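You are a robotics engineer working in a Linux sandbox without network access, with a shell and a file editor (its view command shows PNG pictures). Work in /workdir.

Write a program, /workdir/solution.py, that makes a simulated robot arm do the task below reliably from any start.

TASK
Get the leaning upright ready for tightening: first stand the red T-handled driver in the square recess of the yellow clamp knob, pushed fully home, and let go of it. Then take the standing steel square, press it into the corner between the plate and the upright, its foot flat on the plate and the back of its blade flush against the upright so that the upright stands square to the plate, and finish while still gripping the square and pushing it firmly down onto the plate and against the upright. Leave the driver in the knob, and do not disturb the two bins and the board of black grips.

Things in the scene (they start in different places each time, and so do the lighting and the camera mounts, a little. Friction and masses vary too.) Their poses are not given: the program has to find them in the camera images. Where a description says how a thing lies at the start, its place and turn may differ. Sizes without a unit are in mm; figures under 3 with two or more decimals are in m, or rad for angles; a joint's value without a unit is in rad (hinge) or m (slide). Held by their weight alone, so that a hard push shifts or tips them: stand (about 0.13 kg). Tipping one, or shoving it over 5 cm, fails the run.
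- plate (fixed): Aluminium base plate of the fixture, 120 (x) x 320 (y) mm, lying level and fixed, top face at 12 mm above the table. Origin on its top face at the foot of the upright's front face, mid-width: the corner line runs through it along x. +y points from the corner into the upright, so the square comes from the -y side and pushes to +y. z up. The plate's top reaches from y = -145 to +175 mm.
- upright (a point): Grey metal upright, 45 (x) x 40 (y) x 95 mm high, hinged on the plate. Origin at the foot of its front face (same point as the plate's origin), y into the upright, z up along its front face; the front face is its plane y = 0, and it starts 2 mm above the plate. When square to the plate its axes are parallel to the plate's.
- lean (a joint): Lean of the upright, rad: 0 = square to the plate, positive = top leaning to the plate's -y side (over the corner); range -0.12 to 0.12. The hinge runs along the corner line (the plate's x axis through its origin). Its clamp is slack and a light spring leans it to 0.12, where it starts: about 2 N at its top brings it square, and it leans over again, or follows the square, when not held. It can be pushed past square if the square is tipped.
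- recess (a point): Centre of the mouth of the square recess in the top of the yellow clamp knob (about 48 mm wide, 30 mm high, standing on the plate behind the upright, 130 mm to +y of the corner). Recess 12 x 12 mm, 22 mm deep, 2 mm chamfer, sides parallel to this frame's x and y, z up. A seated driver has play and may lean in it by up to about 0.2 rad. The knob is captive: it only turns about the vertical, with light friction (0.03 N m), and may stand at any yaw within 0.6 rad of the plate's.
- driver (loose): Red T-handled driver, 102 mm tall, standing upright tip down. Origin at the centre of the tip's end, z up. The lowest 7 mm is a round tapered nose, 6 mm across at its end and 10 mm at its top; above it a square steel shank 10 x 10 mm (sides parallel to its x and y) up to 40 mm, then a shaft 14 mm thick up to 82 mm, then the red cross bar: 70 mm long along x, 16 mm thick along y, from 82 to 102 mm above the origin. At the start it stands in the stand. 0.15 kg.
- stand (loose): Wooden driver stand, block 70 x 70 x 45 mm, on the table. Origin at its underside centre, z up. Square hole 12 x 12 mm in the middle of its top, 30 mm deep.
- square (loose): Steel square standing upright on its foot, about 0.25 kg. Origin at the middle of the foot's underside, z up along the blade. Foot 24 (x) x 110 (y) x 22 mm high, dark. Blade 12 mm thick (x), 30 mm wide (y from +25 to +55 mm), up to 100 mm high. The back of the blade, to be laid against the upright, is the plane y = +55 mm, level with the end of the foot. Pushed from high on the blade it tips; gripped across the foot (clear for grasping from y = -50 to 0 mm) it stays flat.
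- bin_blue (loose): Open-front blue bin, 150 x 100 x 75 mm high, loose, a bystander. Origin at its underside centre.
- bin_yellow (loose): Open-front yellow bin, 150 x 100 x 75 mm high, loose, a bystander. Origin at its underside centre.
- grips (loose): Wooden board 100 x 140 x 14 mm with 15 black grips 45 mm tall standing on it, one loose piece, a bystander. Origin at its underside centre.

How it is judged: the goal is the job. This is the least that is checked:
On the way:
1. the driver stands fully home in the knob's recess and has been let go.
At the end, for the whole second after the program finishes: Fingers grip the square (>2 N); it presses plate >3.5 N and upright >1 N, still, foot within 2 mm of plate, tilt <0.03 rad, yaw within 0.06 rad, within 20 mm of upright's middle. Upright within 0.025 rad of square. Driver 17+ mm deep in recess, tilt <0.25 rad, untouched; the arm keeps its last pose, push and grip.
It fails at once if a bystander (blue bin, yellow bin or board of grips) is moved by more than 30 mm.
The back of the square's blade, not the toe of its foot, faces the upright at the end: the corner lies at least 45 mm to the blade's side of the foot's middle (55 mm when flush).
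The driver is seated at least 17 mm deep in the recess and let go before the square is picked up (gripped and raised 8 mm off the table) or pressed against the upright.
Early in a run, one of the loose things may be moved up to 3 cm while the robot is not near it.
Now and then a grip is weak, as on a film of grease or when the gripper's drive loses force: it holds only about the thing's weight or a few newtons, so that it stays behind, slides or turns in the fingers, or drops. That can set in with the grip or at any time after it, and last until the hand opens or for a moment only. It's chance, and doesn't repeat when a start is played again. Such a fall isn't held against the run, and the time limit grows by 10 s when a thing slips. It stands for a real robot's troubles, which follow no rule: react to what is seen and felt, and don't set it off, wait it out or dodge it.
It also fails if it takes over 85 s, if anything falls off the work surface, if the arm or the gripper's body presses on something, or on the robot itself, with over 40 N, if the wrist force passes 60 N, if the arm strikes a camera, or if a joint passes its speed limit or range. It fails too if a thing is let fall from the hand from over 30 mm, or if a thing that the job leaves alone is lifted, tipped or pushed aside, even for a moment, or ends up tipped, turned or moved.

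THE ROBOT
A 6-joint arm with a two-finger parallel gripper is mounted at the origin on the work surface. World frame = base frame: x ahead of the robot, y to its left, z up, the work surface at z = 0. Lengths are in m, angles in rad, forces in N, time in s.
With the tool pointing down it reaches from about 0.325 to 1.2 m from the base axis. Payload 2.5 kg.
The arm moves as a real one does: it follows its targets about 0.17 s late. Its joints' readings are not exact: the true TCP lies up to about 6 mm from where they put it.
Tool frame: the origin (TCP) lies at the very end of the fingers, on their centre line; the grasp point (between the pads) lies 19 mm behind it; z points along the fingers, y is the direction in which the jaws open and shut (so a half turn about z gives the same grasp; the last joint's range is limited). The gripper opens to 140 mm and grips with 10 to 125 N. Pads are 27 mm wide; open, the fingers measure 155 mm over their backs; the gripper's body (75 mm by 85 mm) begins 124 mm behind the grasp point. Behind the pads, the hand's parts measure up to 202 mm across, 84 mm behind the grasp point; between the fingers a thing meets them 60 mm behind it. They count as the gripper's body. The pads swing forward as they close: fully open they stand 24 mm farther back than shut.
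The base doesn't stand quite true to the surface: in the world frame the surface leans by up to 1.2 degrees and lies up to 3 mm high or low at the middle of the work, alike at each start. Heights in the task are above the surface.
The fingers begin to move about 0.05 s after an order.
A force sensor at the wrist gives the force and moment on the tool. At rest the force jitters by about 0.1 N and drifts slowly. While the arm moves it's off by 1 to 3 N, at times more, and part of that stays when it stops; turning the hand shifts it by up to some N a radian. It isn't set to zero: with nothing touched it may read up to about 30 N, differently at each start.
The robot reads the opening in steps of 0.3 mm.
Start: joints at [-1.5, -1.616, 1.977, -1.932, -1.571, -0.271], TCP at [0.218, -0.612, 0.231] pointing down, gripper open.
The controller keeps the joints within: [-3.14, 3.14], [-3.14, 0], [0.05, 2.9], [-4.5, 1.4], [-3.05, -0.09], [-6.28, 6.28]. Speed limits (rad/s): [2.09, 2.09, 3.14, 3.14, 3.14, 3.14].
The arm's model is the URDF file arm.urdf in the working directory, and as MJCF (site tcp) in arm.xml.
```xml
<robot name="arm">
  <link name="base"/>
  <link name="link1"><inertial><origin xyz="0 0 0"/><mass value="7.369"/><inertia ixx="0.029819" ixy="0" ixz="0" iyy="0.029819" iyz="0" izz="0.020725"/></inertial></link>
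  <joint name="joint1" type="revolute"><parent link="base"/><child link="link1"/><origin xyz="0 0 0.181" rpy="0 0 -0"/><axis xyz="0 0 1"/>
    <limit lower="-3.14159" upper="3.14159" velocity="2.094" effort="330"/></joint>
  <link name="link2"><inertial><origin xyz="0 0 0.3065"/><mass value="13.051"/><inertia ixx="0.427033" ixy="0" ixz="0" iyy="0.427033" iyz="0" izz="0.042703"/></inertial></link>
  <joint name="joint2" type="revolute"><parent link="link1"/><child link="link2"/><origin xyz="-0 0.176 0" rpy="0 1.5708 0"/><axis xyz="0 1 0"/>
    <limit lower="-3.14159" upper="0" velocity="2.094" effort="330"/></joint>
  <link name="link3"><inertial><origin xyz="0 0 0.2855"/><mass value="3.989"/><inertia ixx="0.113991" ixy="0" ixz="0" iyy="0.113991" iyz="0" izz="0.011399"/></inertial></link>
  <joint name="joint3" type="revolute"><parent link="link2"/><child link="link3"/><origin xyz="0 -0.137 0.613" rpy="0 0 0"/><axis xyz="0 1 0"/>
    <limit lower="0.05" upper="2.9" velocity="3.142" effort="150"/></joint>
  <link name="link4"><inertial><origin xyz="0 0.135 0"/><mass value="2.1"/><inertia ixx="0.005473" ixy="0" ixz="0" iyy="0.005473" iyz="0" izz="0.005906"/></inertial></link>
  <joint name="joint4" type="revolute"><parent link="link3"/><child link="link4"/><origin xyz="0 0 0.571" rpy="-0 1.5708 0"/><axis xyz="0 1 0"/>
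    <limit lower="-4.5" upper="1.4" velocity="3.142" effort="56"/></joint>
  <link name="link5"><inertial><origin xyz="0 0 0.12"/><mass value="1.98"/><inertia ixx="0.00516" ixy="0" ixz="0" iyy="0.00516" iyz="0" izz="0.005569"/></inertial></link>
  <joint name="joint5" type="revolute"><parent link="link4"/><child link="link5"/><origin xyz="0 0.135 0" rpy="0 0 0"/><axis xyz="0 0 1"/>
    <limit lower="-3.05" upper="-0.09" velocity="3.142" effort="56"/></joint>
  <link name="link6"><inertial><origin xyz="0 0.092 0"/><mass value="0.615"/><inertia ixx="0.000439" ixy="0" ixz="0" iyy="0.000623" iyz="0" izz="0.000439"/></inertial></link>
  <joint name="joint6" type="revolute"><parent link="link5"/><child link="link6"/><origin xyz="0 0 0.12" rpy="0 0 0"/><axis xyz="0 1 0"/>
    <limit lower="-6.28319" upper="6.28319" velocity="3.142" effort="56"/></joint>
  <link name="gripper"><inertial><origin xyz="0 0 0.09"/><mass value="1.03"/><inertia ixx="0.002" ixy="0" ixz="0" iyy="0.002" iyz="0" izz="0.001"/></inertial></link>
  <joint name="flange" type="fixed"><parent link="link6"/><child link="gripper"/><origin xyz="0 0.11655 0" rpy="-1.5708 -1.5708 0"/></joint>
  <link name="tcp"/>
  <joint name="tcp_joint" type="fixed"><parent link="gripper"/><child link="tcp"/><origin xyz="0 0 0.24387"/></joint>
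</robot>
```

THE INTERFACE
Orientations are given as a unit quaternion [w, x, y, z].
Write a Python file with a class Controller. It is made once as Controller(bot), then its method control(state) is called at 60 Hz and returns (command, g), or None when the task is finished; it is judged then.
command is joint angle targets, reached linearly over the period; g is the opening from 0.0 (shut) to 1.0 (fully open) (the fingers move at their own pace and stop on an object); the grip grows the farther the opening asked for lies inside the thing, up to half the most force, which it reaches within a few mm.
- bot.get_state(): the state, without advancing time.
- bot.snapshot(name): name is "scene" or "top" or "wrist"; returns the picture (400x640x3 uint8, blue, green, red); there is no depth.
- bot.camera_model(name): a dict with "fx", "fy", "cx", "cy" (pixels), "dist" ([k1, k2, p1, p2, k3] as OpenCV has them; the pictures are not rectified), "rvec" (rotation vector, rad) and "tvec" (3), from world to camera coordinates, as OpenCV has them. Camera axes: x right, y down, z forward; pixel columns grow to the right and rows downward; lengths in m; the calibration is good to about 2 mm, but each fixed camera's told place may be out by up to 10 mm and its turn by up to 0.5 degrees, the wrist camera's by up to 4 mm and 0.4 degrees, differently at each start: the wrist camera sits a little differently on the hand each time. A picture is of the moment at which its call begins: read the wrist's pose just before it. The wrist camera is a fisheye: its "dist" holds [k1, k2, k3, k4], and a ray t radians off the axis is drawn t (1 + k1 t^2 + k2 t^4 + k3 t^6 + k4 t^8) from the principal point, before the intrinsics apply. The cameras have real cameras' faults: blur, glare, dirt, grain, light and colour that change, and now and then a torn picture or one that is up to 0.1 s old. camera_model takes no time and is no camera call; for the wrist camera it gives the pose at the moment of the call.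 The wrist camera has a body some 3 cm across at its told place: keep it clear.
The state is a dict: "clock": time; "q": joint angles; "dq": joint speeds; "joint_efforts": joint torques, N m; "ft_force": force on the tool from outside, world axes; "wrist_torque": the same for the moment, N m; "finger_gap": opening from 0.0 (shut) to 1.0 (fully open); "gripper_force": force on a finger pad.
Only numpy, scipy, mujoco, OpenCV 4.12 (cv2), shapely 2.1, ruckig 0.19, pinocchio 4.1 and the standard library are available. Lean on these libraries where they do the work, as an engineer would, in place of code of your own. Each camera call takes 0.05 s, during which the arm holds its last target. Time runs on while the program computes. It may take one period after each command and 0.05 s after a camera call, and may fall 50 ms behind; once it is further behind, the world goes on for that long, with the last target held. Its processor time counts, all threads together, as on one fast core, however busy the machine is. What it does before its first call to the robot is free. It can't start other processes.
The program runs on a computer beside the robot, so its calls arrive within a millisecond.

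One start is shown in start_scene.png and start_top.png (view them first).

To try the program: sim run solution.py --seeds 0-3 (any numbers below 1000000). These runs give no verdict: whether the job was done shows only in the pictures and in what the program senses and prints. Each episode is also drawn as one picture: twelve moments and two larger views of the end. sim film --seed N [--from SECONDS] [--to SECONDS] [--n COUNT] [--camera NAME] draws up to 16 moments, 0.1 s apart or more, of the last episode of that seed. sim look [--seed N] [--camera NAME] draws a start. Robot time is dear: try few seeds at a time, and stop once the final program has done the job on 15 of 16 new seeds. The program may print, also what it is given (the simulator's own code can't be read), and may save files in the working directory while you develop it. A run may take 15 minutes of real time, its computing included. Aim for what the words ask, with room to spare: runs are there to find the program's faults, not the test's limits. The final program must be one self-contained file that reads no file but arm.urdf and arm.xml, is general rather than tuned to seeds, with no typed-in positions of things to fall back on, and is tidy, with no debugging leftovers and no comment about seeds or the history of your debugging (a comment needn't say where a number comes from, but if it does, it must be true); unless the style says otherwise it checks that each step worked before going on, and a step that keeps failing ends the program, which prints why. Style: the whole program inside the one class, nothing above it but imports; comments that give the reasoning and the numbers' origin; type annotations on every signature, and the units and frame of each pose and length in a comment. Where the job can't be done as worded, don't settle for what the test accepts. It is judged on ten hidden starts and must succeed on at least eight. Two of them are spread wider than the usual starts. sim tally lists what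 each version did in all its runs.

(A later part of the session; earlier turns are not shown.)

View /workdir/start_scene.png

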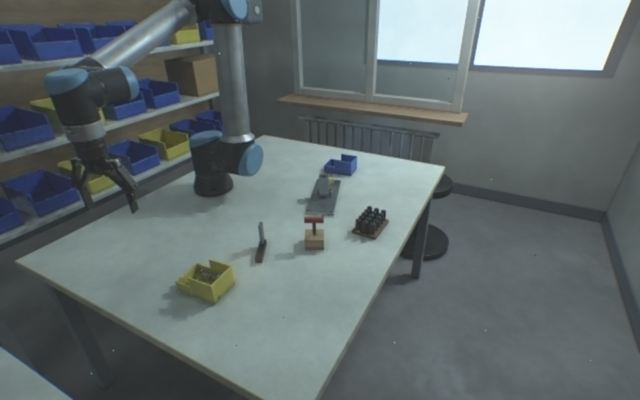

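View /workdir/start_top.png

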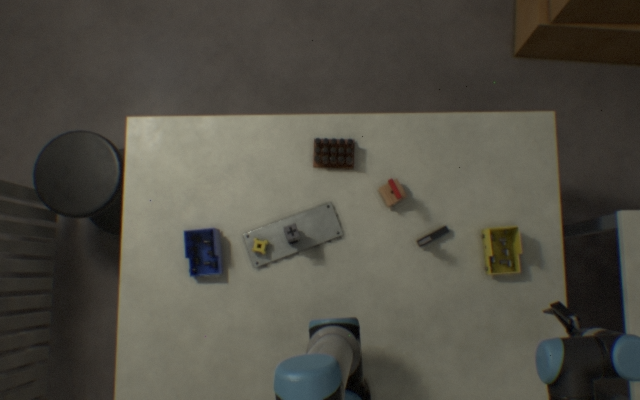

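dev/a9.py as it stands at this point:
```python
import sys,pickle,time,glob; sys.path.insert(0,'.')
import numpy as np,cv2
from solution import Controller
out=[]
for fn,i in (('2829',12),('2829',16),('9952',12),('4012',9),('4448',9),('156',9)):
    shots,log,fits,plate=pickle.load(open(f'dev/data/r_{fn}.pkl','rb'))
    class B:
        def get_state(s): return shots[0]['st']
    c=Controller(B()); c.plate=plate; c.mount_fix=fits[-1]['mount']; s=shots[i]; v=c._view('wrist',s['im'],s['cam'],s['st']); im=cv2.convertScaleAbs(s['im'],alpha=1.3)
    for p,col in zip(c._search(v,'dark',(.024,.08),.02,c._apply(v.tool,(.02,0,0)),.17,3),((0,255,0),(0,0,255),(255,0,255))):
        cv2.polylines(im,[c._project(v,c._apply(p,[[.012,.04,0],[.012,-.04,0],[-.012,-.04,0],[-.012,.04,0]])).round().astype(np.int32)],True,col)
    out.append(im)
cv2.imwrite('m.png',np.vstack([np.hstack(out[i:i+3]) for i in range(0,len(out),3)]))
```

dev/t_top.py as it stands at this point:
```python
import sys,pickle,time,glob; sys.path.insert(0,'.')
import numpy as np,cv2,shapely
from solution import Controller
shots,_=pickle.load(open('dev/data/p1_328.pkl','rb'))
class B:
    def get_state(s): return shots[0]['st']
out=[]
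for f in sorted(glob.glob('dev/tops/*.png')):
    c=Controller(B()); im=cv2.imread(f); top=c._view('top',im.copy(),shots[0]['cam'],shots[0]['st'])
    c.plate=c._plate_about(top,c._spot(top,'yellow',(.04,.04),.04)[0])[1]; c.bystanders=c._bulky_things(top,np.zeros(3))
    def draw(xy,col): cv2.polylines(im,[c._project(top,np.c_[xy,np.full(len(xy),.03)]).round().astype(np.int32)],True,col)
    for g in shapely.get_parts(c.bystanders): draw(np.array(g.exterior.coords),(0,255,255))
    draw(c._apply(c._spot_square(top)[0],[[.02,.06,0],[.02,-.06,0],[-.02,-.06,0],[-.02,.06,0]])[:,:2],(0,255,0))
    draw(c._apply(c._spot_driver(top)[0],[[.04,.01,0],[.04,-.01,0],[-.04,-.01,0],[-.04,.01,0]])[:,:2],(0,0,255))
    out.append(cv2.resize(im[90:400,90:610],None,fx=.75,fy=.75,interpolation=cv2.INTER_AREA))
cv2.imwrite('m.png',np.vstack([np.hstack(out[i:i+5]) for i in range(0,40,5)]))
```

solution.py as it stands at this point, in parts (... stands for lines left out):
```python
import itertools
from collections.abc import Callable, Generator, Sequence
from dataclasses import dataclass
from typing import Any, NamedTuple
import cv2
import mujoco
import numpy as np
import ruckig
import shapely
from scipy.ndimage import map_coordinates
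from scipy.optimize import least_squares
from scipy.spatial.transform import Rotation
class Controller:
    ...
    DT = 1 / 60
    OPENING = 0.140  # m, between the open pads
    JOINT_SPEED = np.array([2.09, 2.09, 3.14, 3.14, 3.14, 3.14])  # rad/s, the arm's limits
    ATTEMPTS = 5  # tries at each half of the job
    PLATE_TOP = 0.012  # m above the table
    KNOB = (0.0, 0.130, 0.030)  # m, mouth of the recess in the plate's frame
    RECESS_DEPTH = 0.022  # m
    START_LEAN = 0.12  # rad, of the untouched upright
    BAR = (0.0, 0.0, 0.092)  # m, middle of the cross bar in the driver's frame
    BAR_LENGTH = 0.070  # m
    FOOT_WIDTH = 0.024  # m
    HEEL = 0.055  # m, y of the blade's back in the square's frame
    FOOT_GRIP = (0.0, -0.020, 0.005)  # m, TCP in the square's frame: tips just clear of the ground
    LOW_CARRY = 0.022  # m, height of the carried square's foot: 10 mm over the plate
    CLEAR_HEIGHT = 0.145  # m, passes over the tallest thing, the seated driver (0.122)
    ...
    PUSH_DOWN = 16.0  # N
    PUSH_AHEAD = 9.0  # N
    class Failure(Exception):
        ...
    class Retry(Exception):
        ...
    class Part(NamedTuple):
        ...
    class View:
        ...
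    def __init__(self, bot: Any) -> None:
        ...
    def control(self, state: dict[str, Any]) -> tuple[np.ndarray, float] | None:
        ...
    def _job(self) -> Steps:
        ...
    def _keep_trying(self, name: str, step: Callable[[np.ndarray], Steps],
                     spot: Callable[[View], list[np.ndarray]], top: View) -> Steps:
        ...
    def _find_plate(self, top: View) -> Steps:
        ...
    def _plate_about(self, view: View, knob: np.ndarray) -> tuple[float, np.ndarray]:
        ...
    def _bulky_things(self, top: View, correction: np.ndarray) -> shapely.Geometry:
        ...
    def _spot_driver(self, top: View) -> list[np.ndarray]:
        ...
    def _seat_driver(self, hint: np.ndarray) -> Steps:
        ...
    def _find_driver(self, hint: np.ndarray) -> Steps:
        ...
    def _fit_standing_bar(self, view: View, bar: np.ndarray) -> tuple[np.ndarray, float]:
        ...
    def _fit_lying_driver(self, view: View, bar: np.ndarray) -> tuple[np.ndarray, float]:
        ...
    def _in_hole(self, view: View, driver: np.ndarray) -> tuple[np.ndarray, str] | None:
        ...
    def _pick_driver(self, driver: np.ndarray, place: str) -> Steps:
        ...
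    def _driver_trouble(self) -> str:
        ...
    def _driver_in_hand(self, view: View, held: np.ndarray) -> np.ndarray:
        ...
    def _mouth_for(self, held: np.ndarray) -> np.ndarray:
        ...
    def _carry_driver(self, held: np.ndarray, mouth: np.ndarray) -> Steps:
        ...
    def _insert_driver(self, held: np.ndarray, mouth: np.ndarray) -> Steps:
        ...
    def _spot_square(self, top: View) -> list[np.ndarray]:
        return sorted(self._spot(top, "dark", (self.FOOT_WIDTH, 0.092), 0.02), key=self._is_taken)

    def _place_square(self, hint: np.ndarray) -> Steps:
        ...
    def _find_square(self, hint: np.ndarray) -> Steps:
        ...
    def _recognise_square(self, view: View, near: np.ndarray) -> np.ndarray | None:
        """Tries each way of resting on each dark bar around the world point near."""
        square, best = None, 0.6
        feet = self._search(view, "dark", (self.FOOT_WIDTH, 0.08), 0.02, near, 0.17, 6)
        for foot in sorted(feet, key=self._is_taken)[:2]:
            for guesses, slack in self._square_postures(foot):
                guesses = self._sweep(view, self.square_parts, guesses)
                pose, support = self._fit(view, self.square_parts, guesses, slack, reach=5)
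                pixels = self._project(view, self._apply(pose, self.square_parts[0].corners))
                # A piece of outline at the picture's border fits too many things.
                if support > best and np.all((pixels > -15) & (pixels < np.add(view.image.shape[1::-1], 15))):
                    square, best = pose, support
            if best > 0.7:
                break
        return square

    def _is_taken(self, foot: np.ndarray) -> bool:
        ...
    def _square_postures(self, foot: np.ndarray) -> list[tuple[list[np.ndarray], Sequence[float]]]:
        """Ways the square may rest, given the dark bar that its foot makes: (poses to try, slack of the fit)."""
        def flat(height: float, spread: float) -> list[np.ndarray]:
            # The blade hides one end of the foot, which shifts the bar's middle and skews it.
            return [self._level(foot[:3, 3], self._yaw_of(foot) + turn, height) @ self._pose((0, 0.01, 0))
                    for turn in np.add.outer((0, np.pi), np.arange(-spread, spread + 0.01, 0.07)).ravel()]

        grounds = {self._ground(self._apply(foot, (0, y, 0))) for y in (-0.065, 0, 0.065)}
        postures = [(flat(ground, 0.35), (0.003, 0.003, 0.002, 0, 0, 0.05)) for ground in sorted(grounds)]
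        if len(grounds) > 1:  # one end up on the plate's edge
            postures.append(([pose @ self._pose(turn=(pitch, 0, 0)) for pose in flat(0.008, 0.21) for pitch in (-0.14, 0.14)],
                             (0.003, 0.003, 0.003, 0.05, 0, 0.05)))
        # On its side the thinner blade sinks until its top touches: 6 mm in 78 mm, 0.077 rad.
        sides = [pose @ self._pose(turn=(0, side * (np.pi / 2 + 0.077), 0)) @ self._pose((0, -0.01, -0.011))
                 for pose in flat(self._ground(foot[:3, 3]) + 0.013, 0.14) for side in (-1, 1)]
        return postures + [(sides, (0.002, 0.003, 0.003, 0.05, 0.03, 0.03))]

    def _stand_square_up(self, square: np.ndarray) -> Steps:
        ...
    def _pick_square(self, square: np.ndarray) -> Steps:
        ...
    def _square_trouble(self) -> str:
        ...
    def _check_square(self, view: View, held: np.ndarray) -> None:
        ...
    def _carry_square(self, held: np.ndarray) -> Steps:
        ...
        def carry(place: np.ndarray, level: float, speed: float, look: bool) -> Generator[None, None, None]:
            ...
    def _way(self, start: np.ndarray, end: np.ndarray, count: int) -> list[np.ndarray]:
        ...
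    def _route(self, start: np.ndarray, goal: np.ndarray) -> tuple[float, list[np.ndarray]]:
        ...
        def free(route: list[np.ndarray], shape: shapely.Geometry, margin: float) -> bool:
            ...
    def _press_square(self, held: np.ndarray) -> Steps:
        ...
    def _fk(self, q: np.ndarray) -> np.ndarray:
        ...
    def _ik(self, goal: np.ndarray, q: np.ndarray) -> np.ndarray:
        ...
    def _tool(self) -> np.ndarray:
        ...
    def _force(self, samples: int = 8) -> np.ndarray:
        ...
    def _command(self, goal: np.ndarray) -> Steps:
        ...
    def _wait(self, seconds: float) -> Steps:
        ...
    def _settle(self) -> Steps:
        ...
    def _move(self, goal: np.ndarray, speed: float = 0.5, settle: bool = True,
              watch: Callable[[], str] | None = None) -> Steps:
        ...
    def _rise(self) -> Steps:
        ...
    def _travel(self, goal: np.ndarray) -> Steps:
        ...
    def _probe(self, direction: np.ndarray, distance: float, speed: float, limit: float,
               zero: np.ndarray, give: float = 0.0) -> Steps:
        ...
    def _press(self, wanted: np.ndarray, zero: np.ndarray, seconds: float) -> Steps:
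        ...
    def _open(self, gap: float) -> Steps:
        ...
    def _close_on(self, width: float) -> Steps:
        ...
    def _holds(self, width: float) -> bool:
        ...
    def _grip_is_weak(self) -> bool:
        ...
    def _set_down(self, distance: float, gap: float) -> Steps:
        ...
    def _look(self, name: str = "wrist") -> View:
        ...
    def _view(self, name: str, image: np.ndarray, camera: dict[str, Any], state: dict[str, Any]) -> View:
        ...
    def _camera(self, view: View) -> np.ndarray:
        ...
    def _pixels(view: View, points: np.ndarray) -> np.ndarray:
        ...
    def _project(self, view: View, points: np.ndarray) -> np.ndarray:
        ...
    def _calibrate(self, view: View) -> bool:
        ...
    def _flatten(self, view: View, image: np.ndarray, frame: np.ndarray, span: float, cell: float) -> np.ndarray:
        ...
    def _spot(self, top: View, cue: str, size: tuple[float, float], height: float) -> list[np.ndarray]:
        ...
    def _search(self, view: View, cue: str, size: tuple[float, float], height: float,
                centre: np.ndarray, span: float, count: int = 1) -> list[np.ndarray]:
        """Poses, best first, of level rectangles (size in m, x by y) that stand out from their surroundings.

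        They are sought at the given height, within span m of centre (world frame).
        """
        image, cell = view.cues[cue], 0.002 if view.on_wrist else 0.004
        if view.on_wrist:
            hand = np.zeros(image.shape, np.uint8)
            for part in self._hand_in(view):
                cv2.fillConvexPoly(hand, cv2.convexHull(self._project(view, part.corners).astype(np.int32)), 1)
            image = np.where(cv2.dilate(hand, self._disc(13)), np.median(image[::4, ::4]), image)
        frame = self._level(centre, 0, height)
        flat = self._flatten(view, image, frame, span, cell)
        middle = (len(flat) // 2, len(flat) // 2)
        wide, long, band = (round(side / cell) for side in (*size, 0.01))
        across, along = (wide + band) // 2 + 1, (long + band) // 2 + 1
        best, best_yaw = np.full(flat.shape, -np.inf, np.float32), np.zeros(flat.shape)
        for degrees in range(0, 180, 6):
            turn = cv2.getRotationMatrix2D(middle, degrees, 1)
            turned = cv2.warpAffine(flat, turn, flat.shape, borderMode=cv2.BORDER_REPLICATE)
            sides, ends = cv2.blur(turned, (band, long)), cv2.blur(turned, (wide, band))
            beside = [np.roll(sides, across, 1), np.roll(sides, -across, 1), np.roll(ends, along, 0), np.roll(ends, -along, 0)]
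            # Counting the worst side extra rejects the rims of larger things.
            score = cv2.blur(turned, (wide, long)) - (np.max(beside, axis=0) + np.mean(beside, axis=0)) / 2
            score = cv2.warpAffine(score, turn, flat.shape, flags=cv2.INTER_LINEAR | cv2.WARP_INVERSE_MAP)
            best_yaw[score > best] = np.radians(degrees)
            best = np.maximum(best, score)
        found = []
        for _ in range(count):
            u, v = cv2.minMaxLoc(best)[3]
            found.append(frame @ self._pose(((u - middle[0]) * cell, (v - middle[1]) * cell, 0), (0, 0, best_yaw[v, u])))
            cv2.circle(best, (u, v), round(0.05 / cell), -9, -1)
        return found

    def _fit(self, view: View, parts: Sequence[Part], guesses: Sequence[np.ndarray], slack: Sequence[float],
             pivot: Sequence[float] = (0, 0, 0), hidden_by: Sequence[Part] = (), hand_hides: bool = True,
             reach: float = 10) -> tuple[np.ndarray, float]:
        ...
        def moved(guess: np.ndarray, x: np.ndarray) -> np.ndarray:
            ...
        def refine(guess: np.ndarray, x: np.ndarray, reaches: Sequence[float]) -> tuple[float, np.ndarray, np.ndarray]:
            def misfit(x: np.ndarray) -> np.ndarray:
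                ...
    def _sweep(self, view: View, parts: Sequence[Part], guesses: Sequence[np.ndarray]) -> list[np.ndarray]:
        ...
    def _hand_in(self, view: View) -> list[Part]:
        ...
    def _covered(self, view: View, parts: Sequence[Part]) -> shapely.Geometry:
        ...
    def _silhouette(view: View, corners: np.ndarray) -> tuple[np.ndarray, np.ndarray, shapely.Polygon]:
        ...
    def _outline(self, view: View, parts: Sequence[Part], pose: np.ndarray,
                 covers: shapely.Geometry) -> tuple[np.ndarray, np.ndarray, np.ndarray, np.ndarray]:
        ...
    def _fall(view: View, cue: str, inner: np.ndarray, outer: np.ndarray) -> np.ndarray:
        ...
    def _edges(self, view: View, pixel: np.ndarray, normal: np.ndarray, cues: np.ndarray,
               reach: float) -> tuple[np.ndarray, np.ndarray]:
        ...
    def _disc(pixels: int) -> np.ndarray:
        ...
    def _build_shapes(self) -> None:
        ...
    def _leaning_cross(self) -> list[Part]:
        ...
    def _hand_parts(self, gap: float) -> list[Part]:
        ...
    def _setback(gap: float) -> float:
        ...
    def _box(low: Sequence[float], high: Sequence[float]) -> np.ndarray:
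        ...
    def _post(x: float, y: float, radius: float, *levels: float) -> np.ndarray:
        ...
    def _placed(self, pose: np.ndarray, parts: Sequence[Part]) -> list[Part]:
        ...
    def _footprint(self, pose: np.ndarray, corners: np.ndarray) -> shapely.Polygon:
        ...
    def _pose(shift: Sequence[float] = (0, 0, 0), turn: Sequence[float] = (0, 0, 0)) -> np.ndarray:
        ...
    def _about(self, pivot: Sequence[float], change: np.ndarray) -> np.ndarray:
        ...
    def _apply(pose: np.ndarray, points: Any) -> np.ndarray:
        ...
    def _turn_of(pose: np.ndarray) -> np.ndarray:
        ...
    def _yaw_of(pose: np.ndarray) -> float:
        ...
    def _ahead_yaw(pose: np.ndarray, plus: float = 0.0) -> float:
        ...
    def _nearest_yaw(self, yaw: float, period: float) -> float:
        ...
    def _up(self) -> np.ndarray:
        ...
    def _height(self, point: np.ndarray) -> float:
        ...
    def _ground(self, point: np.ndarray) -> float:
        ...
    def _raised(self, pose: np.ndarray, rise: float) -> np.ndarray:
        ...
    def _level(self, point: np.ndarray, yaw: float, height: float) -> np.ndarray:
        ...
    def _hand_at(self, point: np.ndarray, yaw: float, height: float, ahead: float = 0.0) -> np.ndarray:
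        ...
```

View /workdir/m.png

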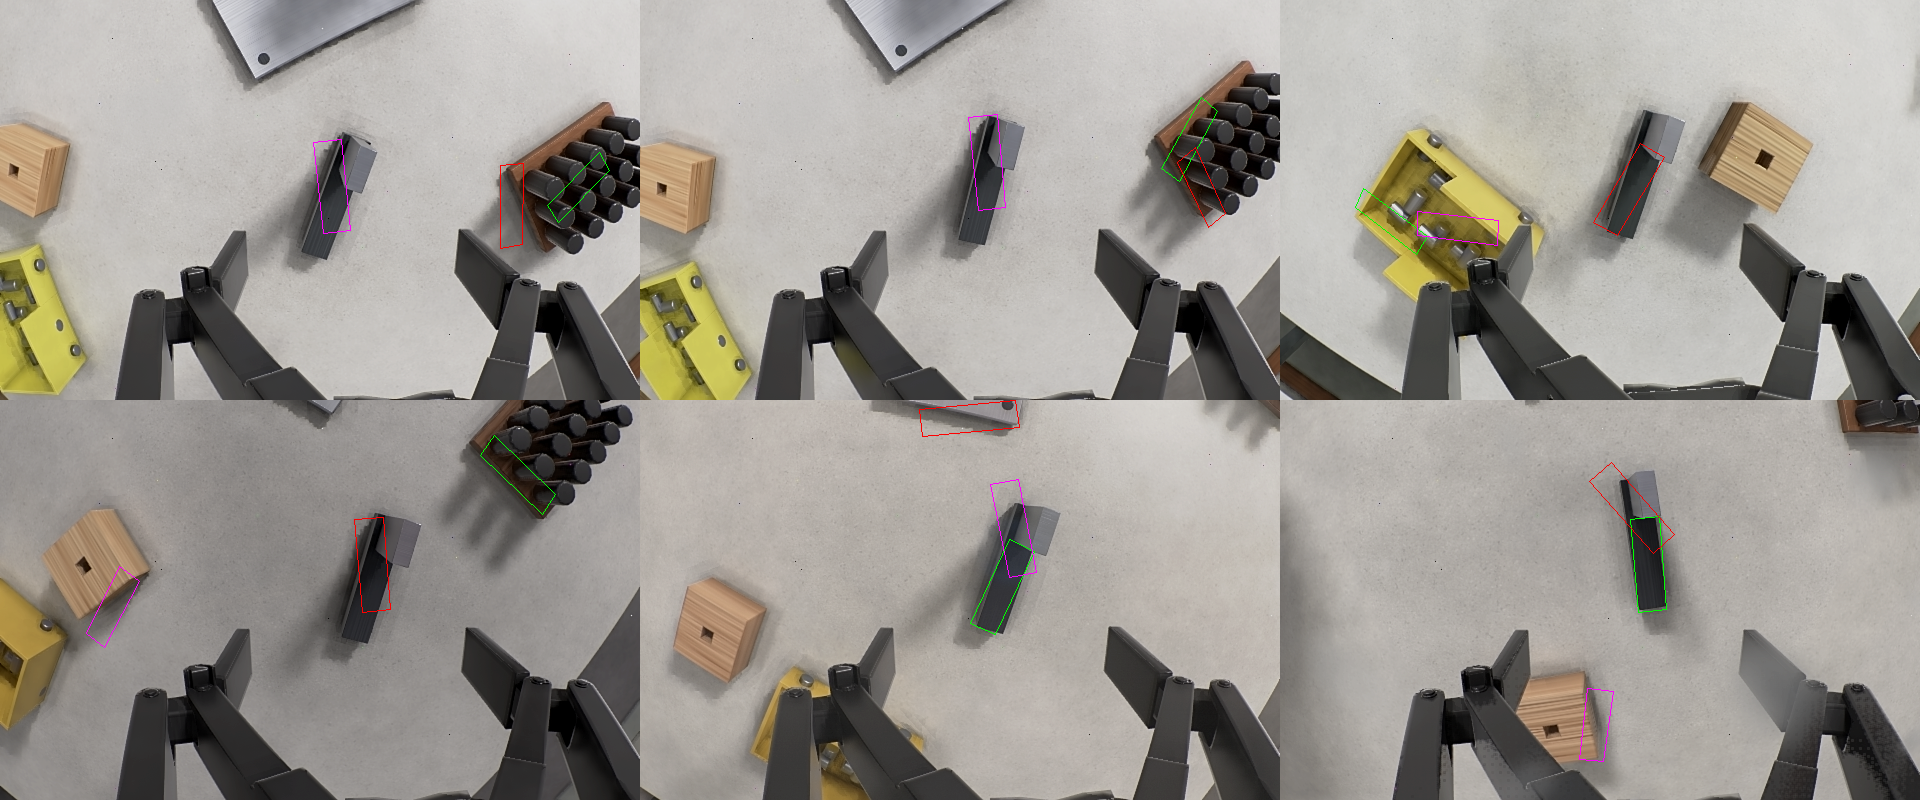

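```bash
cd /workdir; cat > dev/a10.py <<'E'
import sys,pickle,time,glob; sys.path.insert(0,'.')
import numpy as np,cv2
from solution import Controller
shots,log,fits,plate=pickle.load(open(f'dev/data/r_2829.pkl','rb'))
class B:
    def get_state(s): return shots[0]['st']
c=Controller(B()); c.plate=plate; c.mount_fix=fits[-1]['mount']; s=shots[12]; v=c._view('wrist',s['im'],s['cam'],s['st'])
flat=c._flatten(v,v.cues['dark'],c._level(c._apply(v.tool,(.02,0,0)),0,.02),.17,.002); m=(85,85); o=[]
for deg in range(0,90,6):
    T=cv2.getRotationMatrix2D(m,deg,1); t=cv2.warpAffine(flat,T,flat.shape,borderMode=cv2.BORDER_REPLICATE)
    si,en=cv2.blur(t,(5,40)),cv2.blur(t,(12,5)); b=[np.roll(si,9,1),np.roll(si,-9,1),np.roll(en,23,0),np.roll(en,-23,0)]
    sc=cv2.blur(t,(12,40))-(np.max(b,0)+np.mean(b,0))/2
    back=cv2.warpAffine(sc,T,flat.shape,flags=cv2.INTER_LINEAR|cv2.WARP_INVERSE_MAP)
    print(deg,t.dtype,sc[55:115,55:115].max().round(2),back[55:115,55:115].max().round(2)); o.append(np.clip((t+2.2)*150,0,255))
cv2.imwrite('m.png',cv2.resize(np.vstack([np.hstack(o[i:i+5]) for i in (0,5,10)]),None,fx=2,fy=2))
E
python3 dev/a10.py
```

View /workdir/m.png

```text
0 float32 0.23 0.23
6 float32 0.25 0.25
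12 float32 0.27 0.26
18 float32 0.27 0.26
24 float32 0.23 0.23
30 float32 0.22 0.22
36 float32 0.23 0.23
42 float32 0.29 0.28
48 float32 0.34 0.33
54 float32 0.34 0.33
60 float32 0.29 0.29
66 float32 0.25 0.25
72 float32 0.21 0.21
78 float32 0.18 0.18
84 float32 0.16 0.16
[ WARN:0@0.451] global loadsave.cpp:1063 imwrite_ Unsupported depth image for selected encoder is fallbacked to CV_8U.
```

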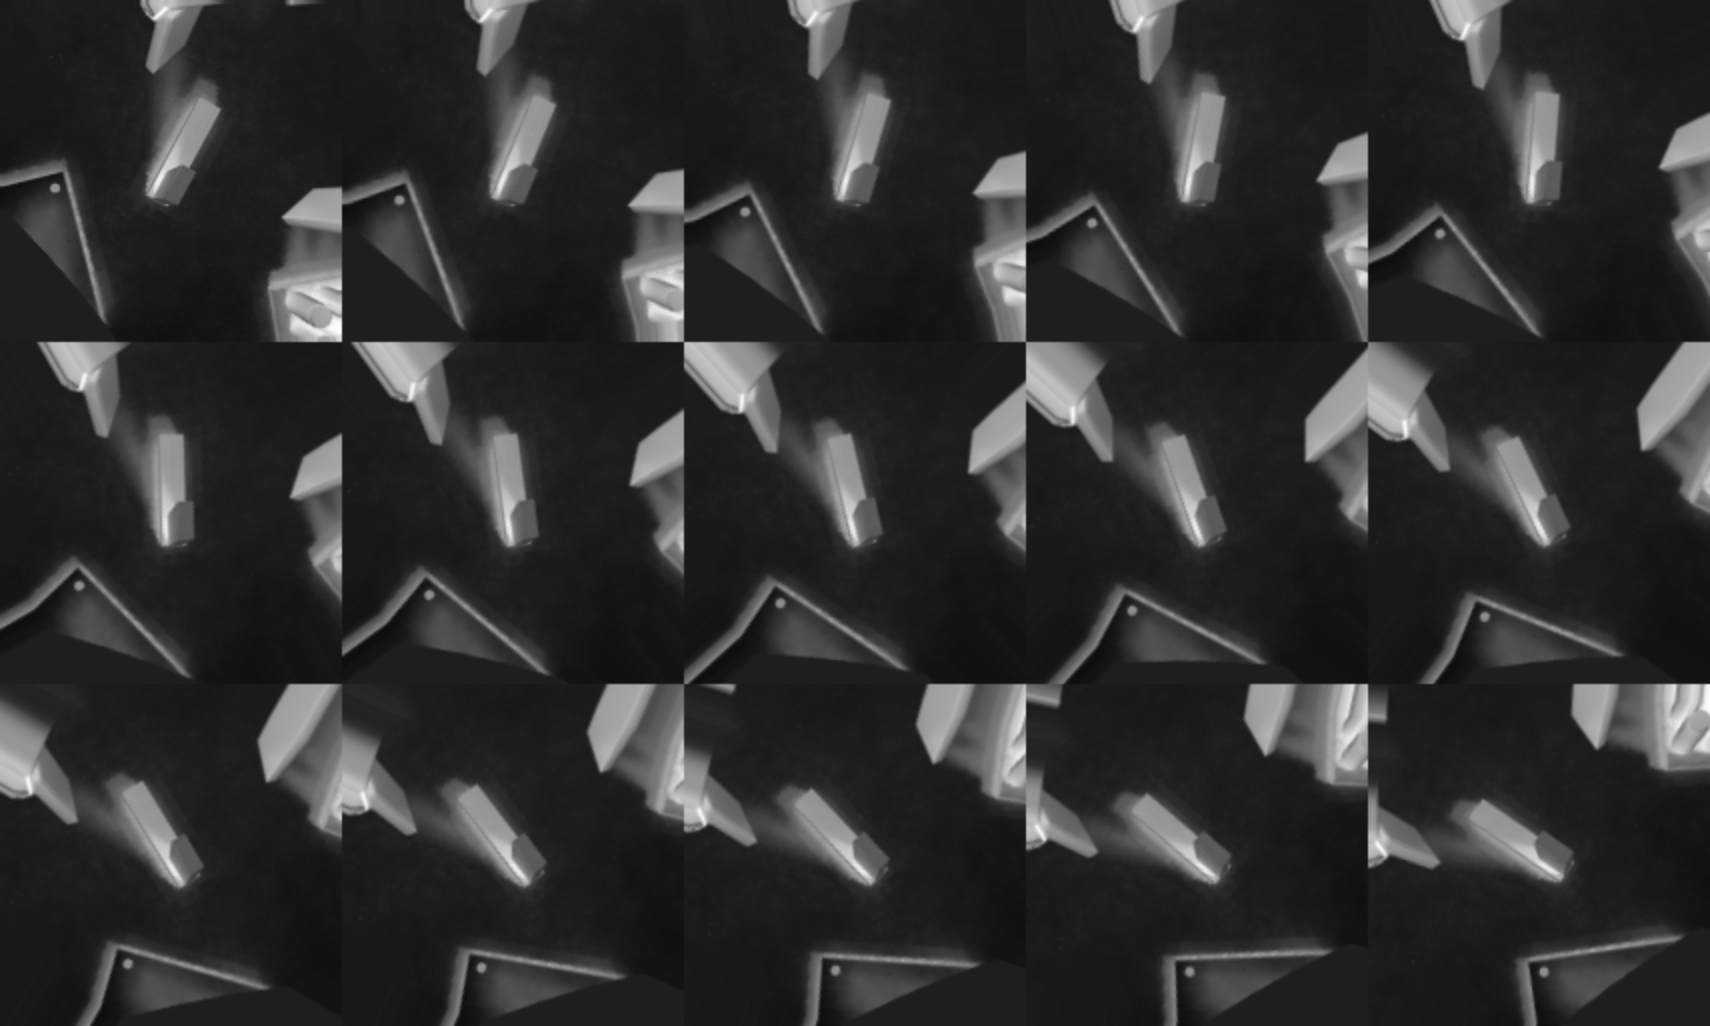

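```bash
cd /workdir; python3 - <<'E'
s=open('solution.py').read()
def rep(a,b,n=1):
    global s
    assert s.count(a)==n,(s.count(a),a); s=s.replace(a,b)
rep('''            # Counting the worst side extra rejects the rims of larger things.
            score = cv2.blur(turned, (wide, long)) - (np.max(beside, axis=0) + np.mean(beside, axis=0)) / 2''','''            # Counting the worst side extra rejects the rims of larger things. A bar's ends are spared that.
            worst = np.max(beside[:2] if long > wide else beside, axis=0)
            score = cv2.blur(turned, (wide, long)) - (worst + np.mean(beside, axis=0)) / 2''')
rep("(self.FOOT_WIDTH, 0.08), 0.02, near","(self.FOOT_WIDTH, 0.1), 0.02, near")
rep("(self.FOOT_WIDTH, 0.092), 0.02)","(self.FOOT_WIDTH, 0.1), 0.02)")
rep("self._pose((0, 0.01, 0))\n","self._pose((0, 0.005, 0))\n")
rep("self._pose((0, -0.01, -0.011))","self._pose((0, -0.005, -0.011))")
open('solution.py','w').write(s)
E
sed -i 's/(.024,.08)/(.024,.1)/; s/\.012,\.04,/.012,.05,/g; s/\.012,-\.04,/.012,-.05,/g' dev/a9.py; python3 dev/t_sq.py 2829 6653 4448 156 4491 2377 328 4012 9952 1988 | grep -v None;  python3 dev/t_sq.py 2829 | grep " 12 "; python3 dev/a9.py; cp m.png m2.png; python3 dev/t_top.py
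```

View /workdir/m2.png

View /workdir/m.png

```text
2829 12 [0.82, 0.31] [ 0.6195 -0.1879 -0.0059] 0.22
2829 16 [0.93, 0.42] [ 0.6194 -0.1879 -0.0057] 0.27
6653 3 [0.92, 0.49] [ 0.5343 -0.3366 -0.0076] 0.26
6653 10 [0.92, 0.45] [ 0.5327 -0.3369 -0.0065] 0.27
4448 9 [0.79, 0.46] [ 0.5779 -0.2567 -0.0076] 0.26
156 9 [0.96, 0.45] [ 0.5392 -0.1195 -0.0043] 0.28
4491 9 [0.99, 0.48] [ 0.5594 -0.1493 -0.0063] 0.29
2377 9 [1.0, 0.56] [ 0.5161 -0.2695 -0.007 ] 0.28
328 3 [0.83, 0.51] [ 0.5589 -0.3273 -0.0075] 0.26
328 10 [0.96, 0.48] [ 0.558  -0.3273 -0.0076] 0.26
4012 9 [0.78, 0.52] [ 0.6912 -0.209  -0.0068] 0.28
4012 11 [0.77, 0.43] [ 0.6912 -0.2088 -0.007 ] 0.27
4012 15 [0.77, 0.43] [ 0.6912 -0.2088 -0.007 ] 0.27
4012 19 [0.77, 0.43] [ 0.6912 -0.2088 -0.007 ] 0.27
4012 20 [0.9, 0.44] [ 0.6921 -0.2089 -0.0066] 0.27
9952 3 [0.95, 0.53] [ 0.5594 -0.3801 -0.0096] 0.24
9952 9 [0.77, 0.4] [ 0.5594 -0.3804 -0.0094] 0.27
9952 12 [0.79, 0.45] [ 0.5595 -0.3801 -0.0096] 0.29
9952 15 [0.79, 0.41] [ 0.5595 -0.3801 -0.0094] 0.26
9952 17 [0.84, 0.44] [ 0.5588 -0.3801 -0.0087] 0.27
1988 10 [0.99, 0.52] [ 0.3503 -0.2566 -0.0073] 0.19
2829 12 [0.82, 0.31] [ 0.6195 -0.1879 -0.0059] 0.18
```

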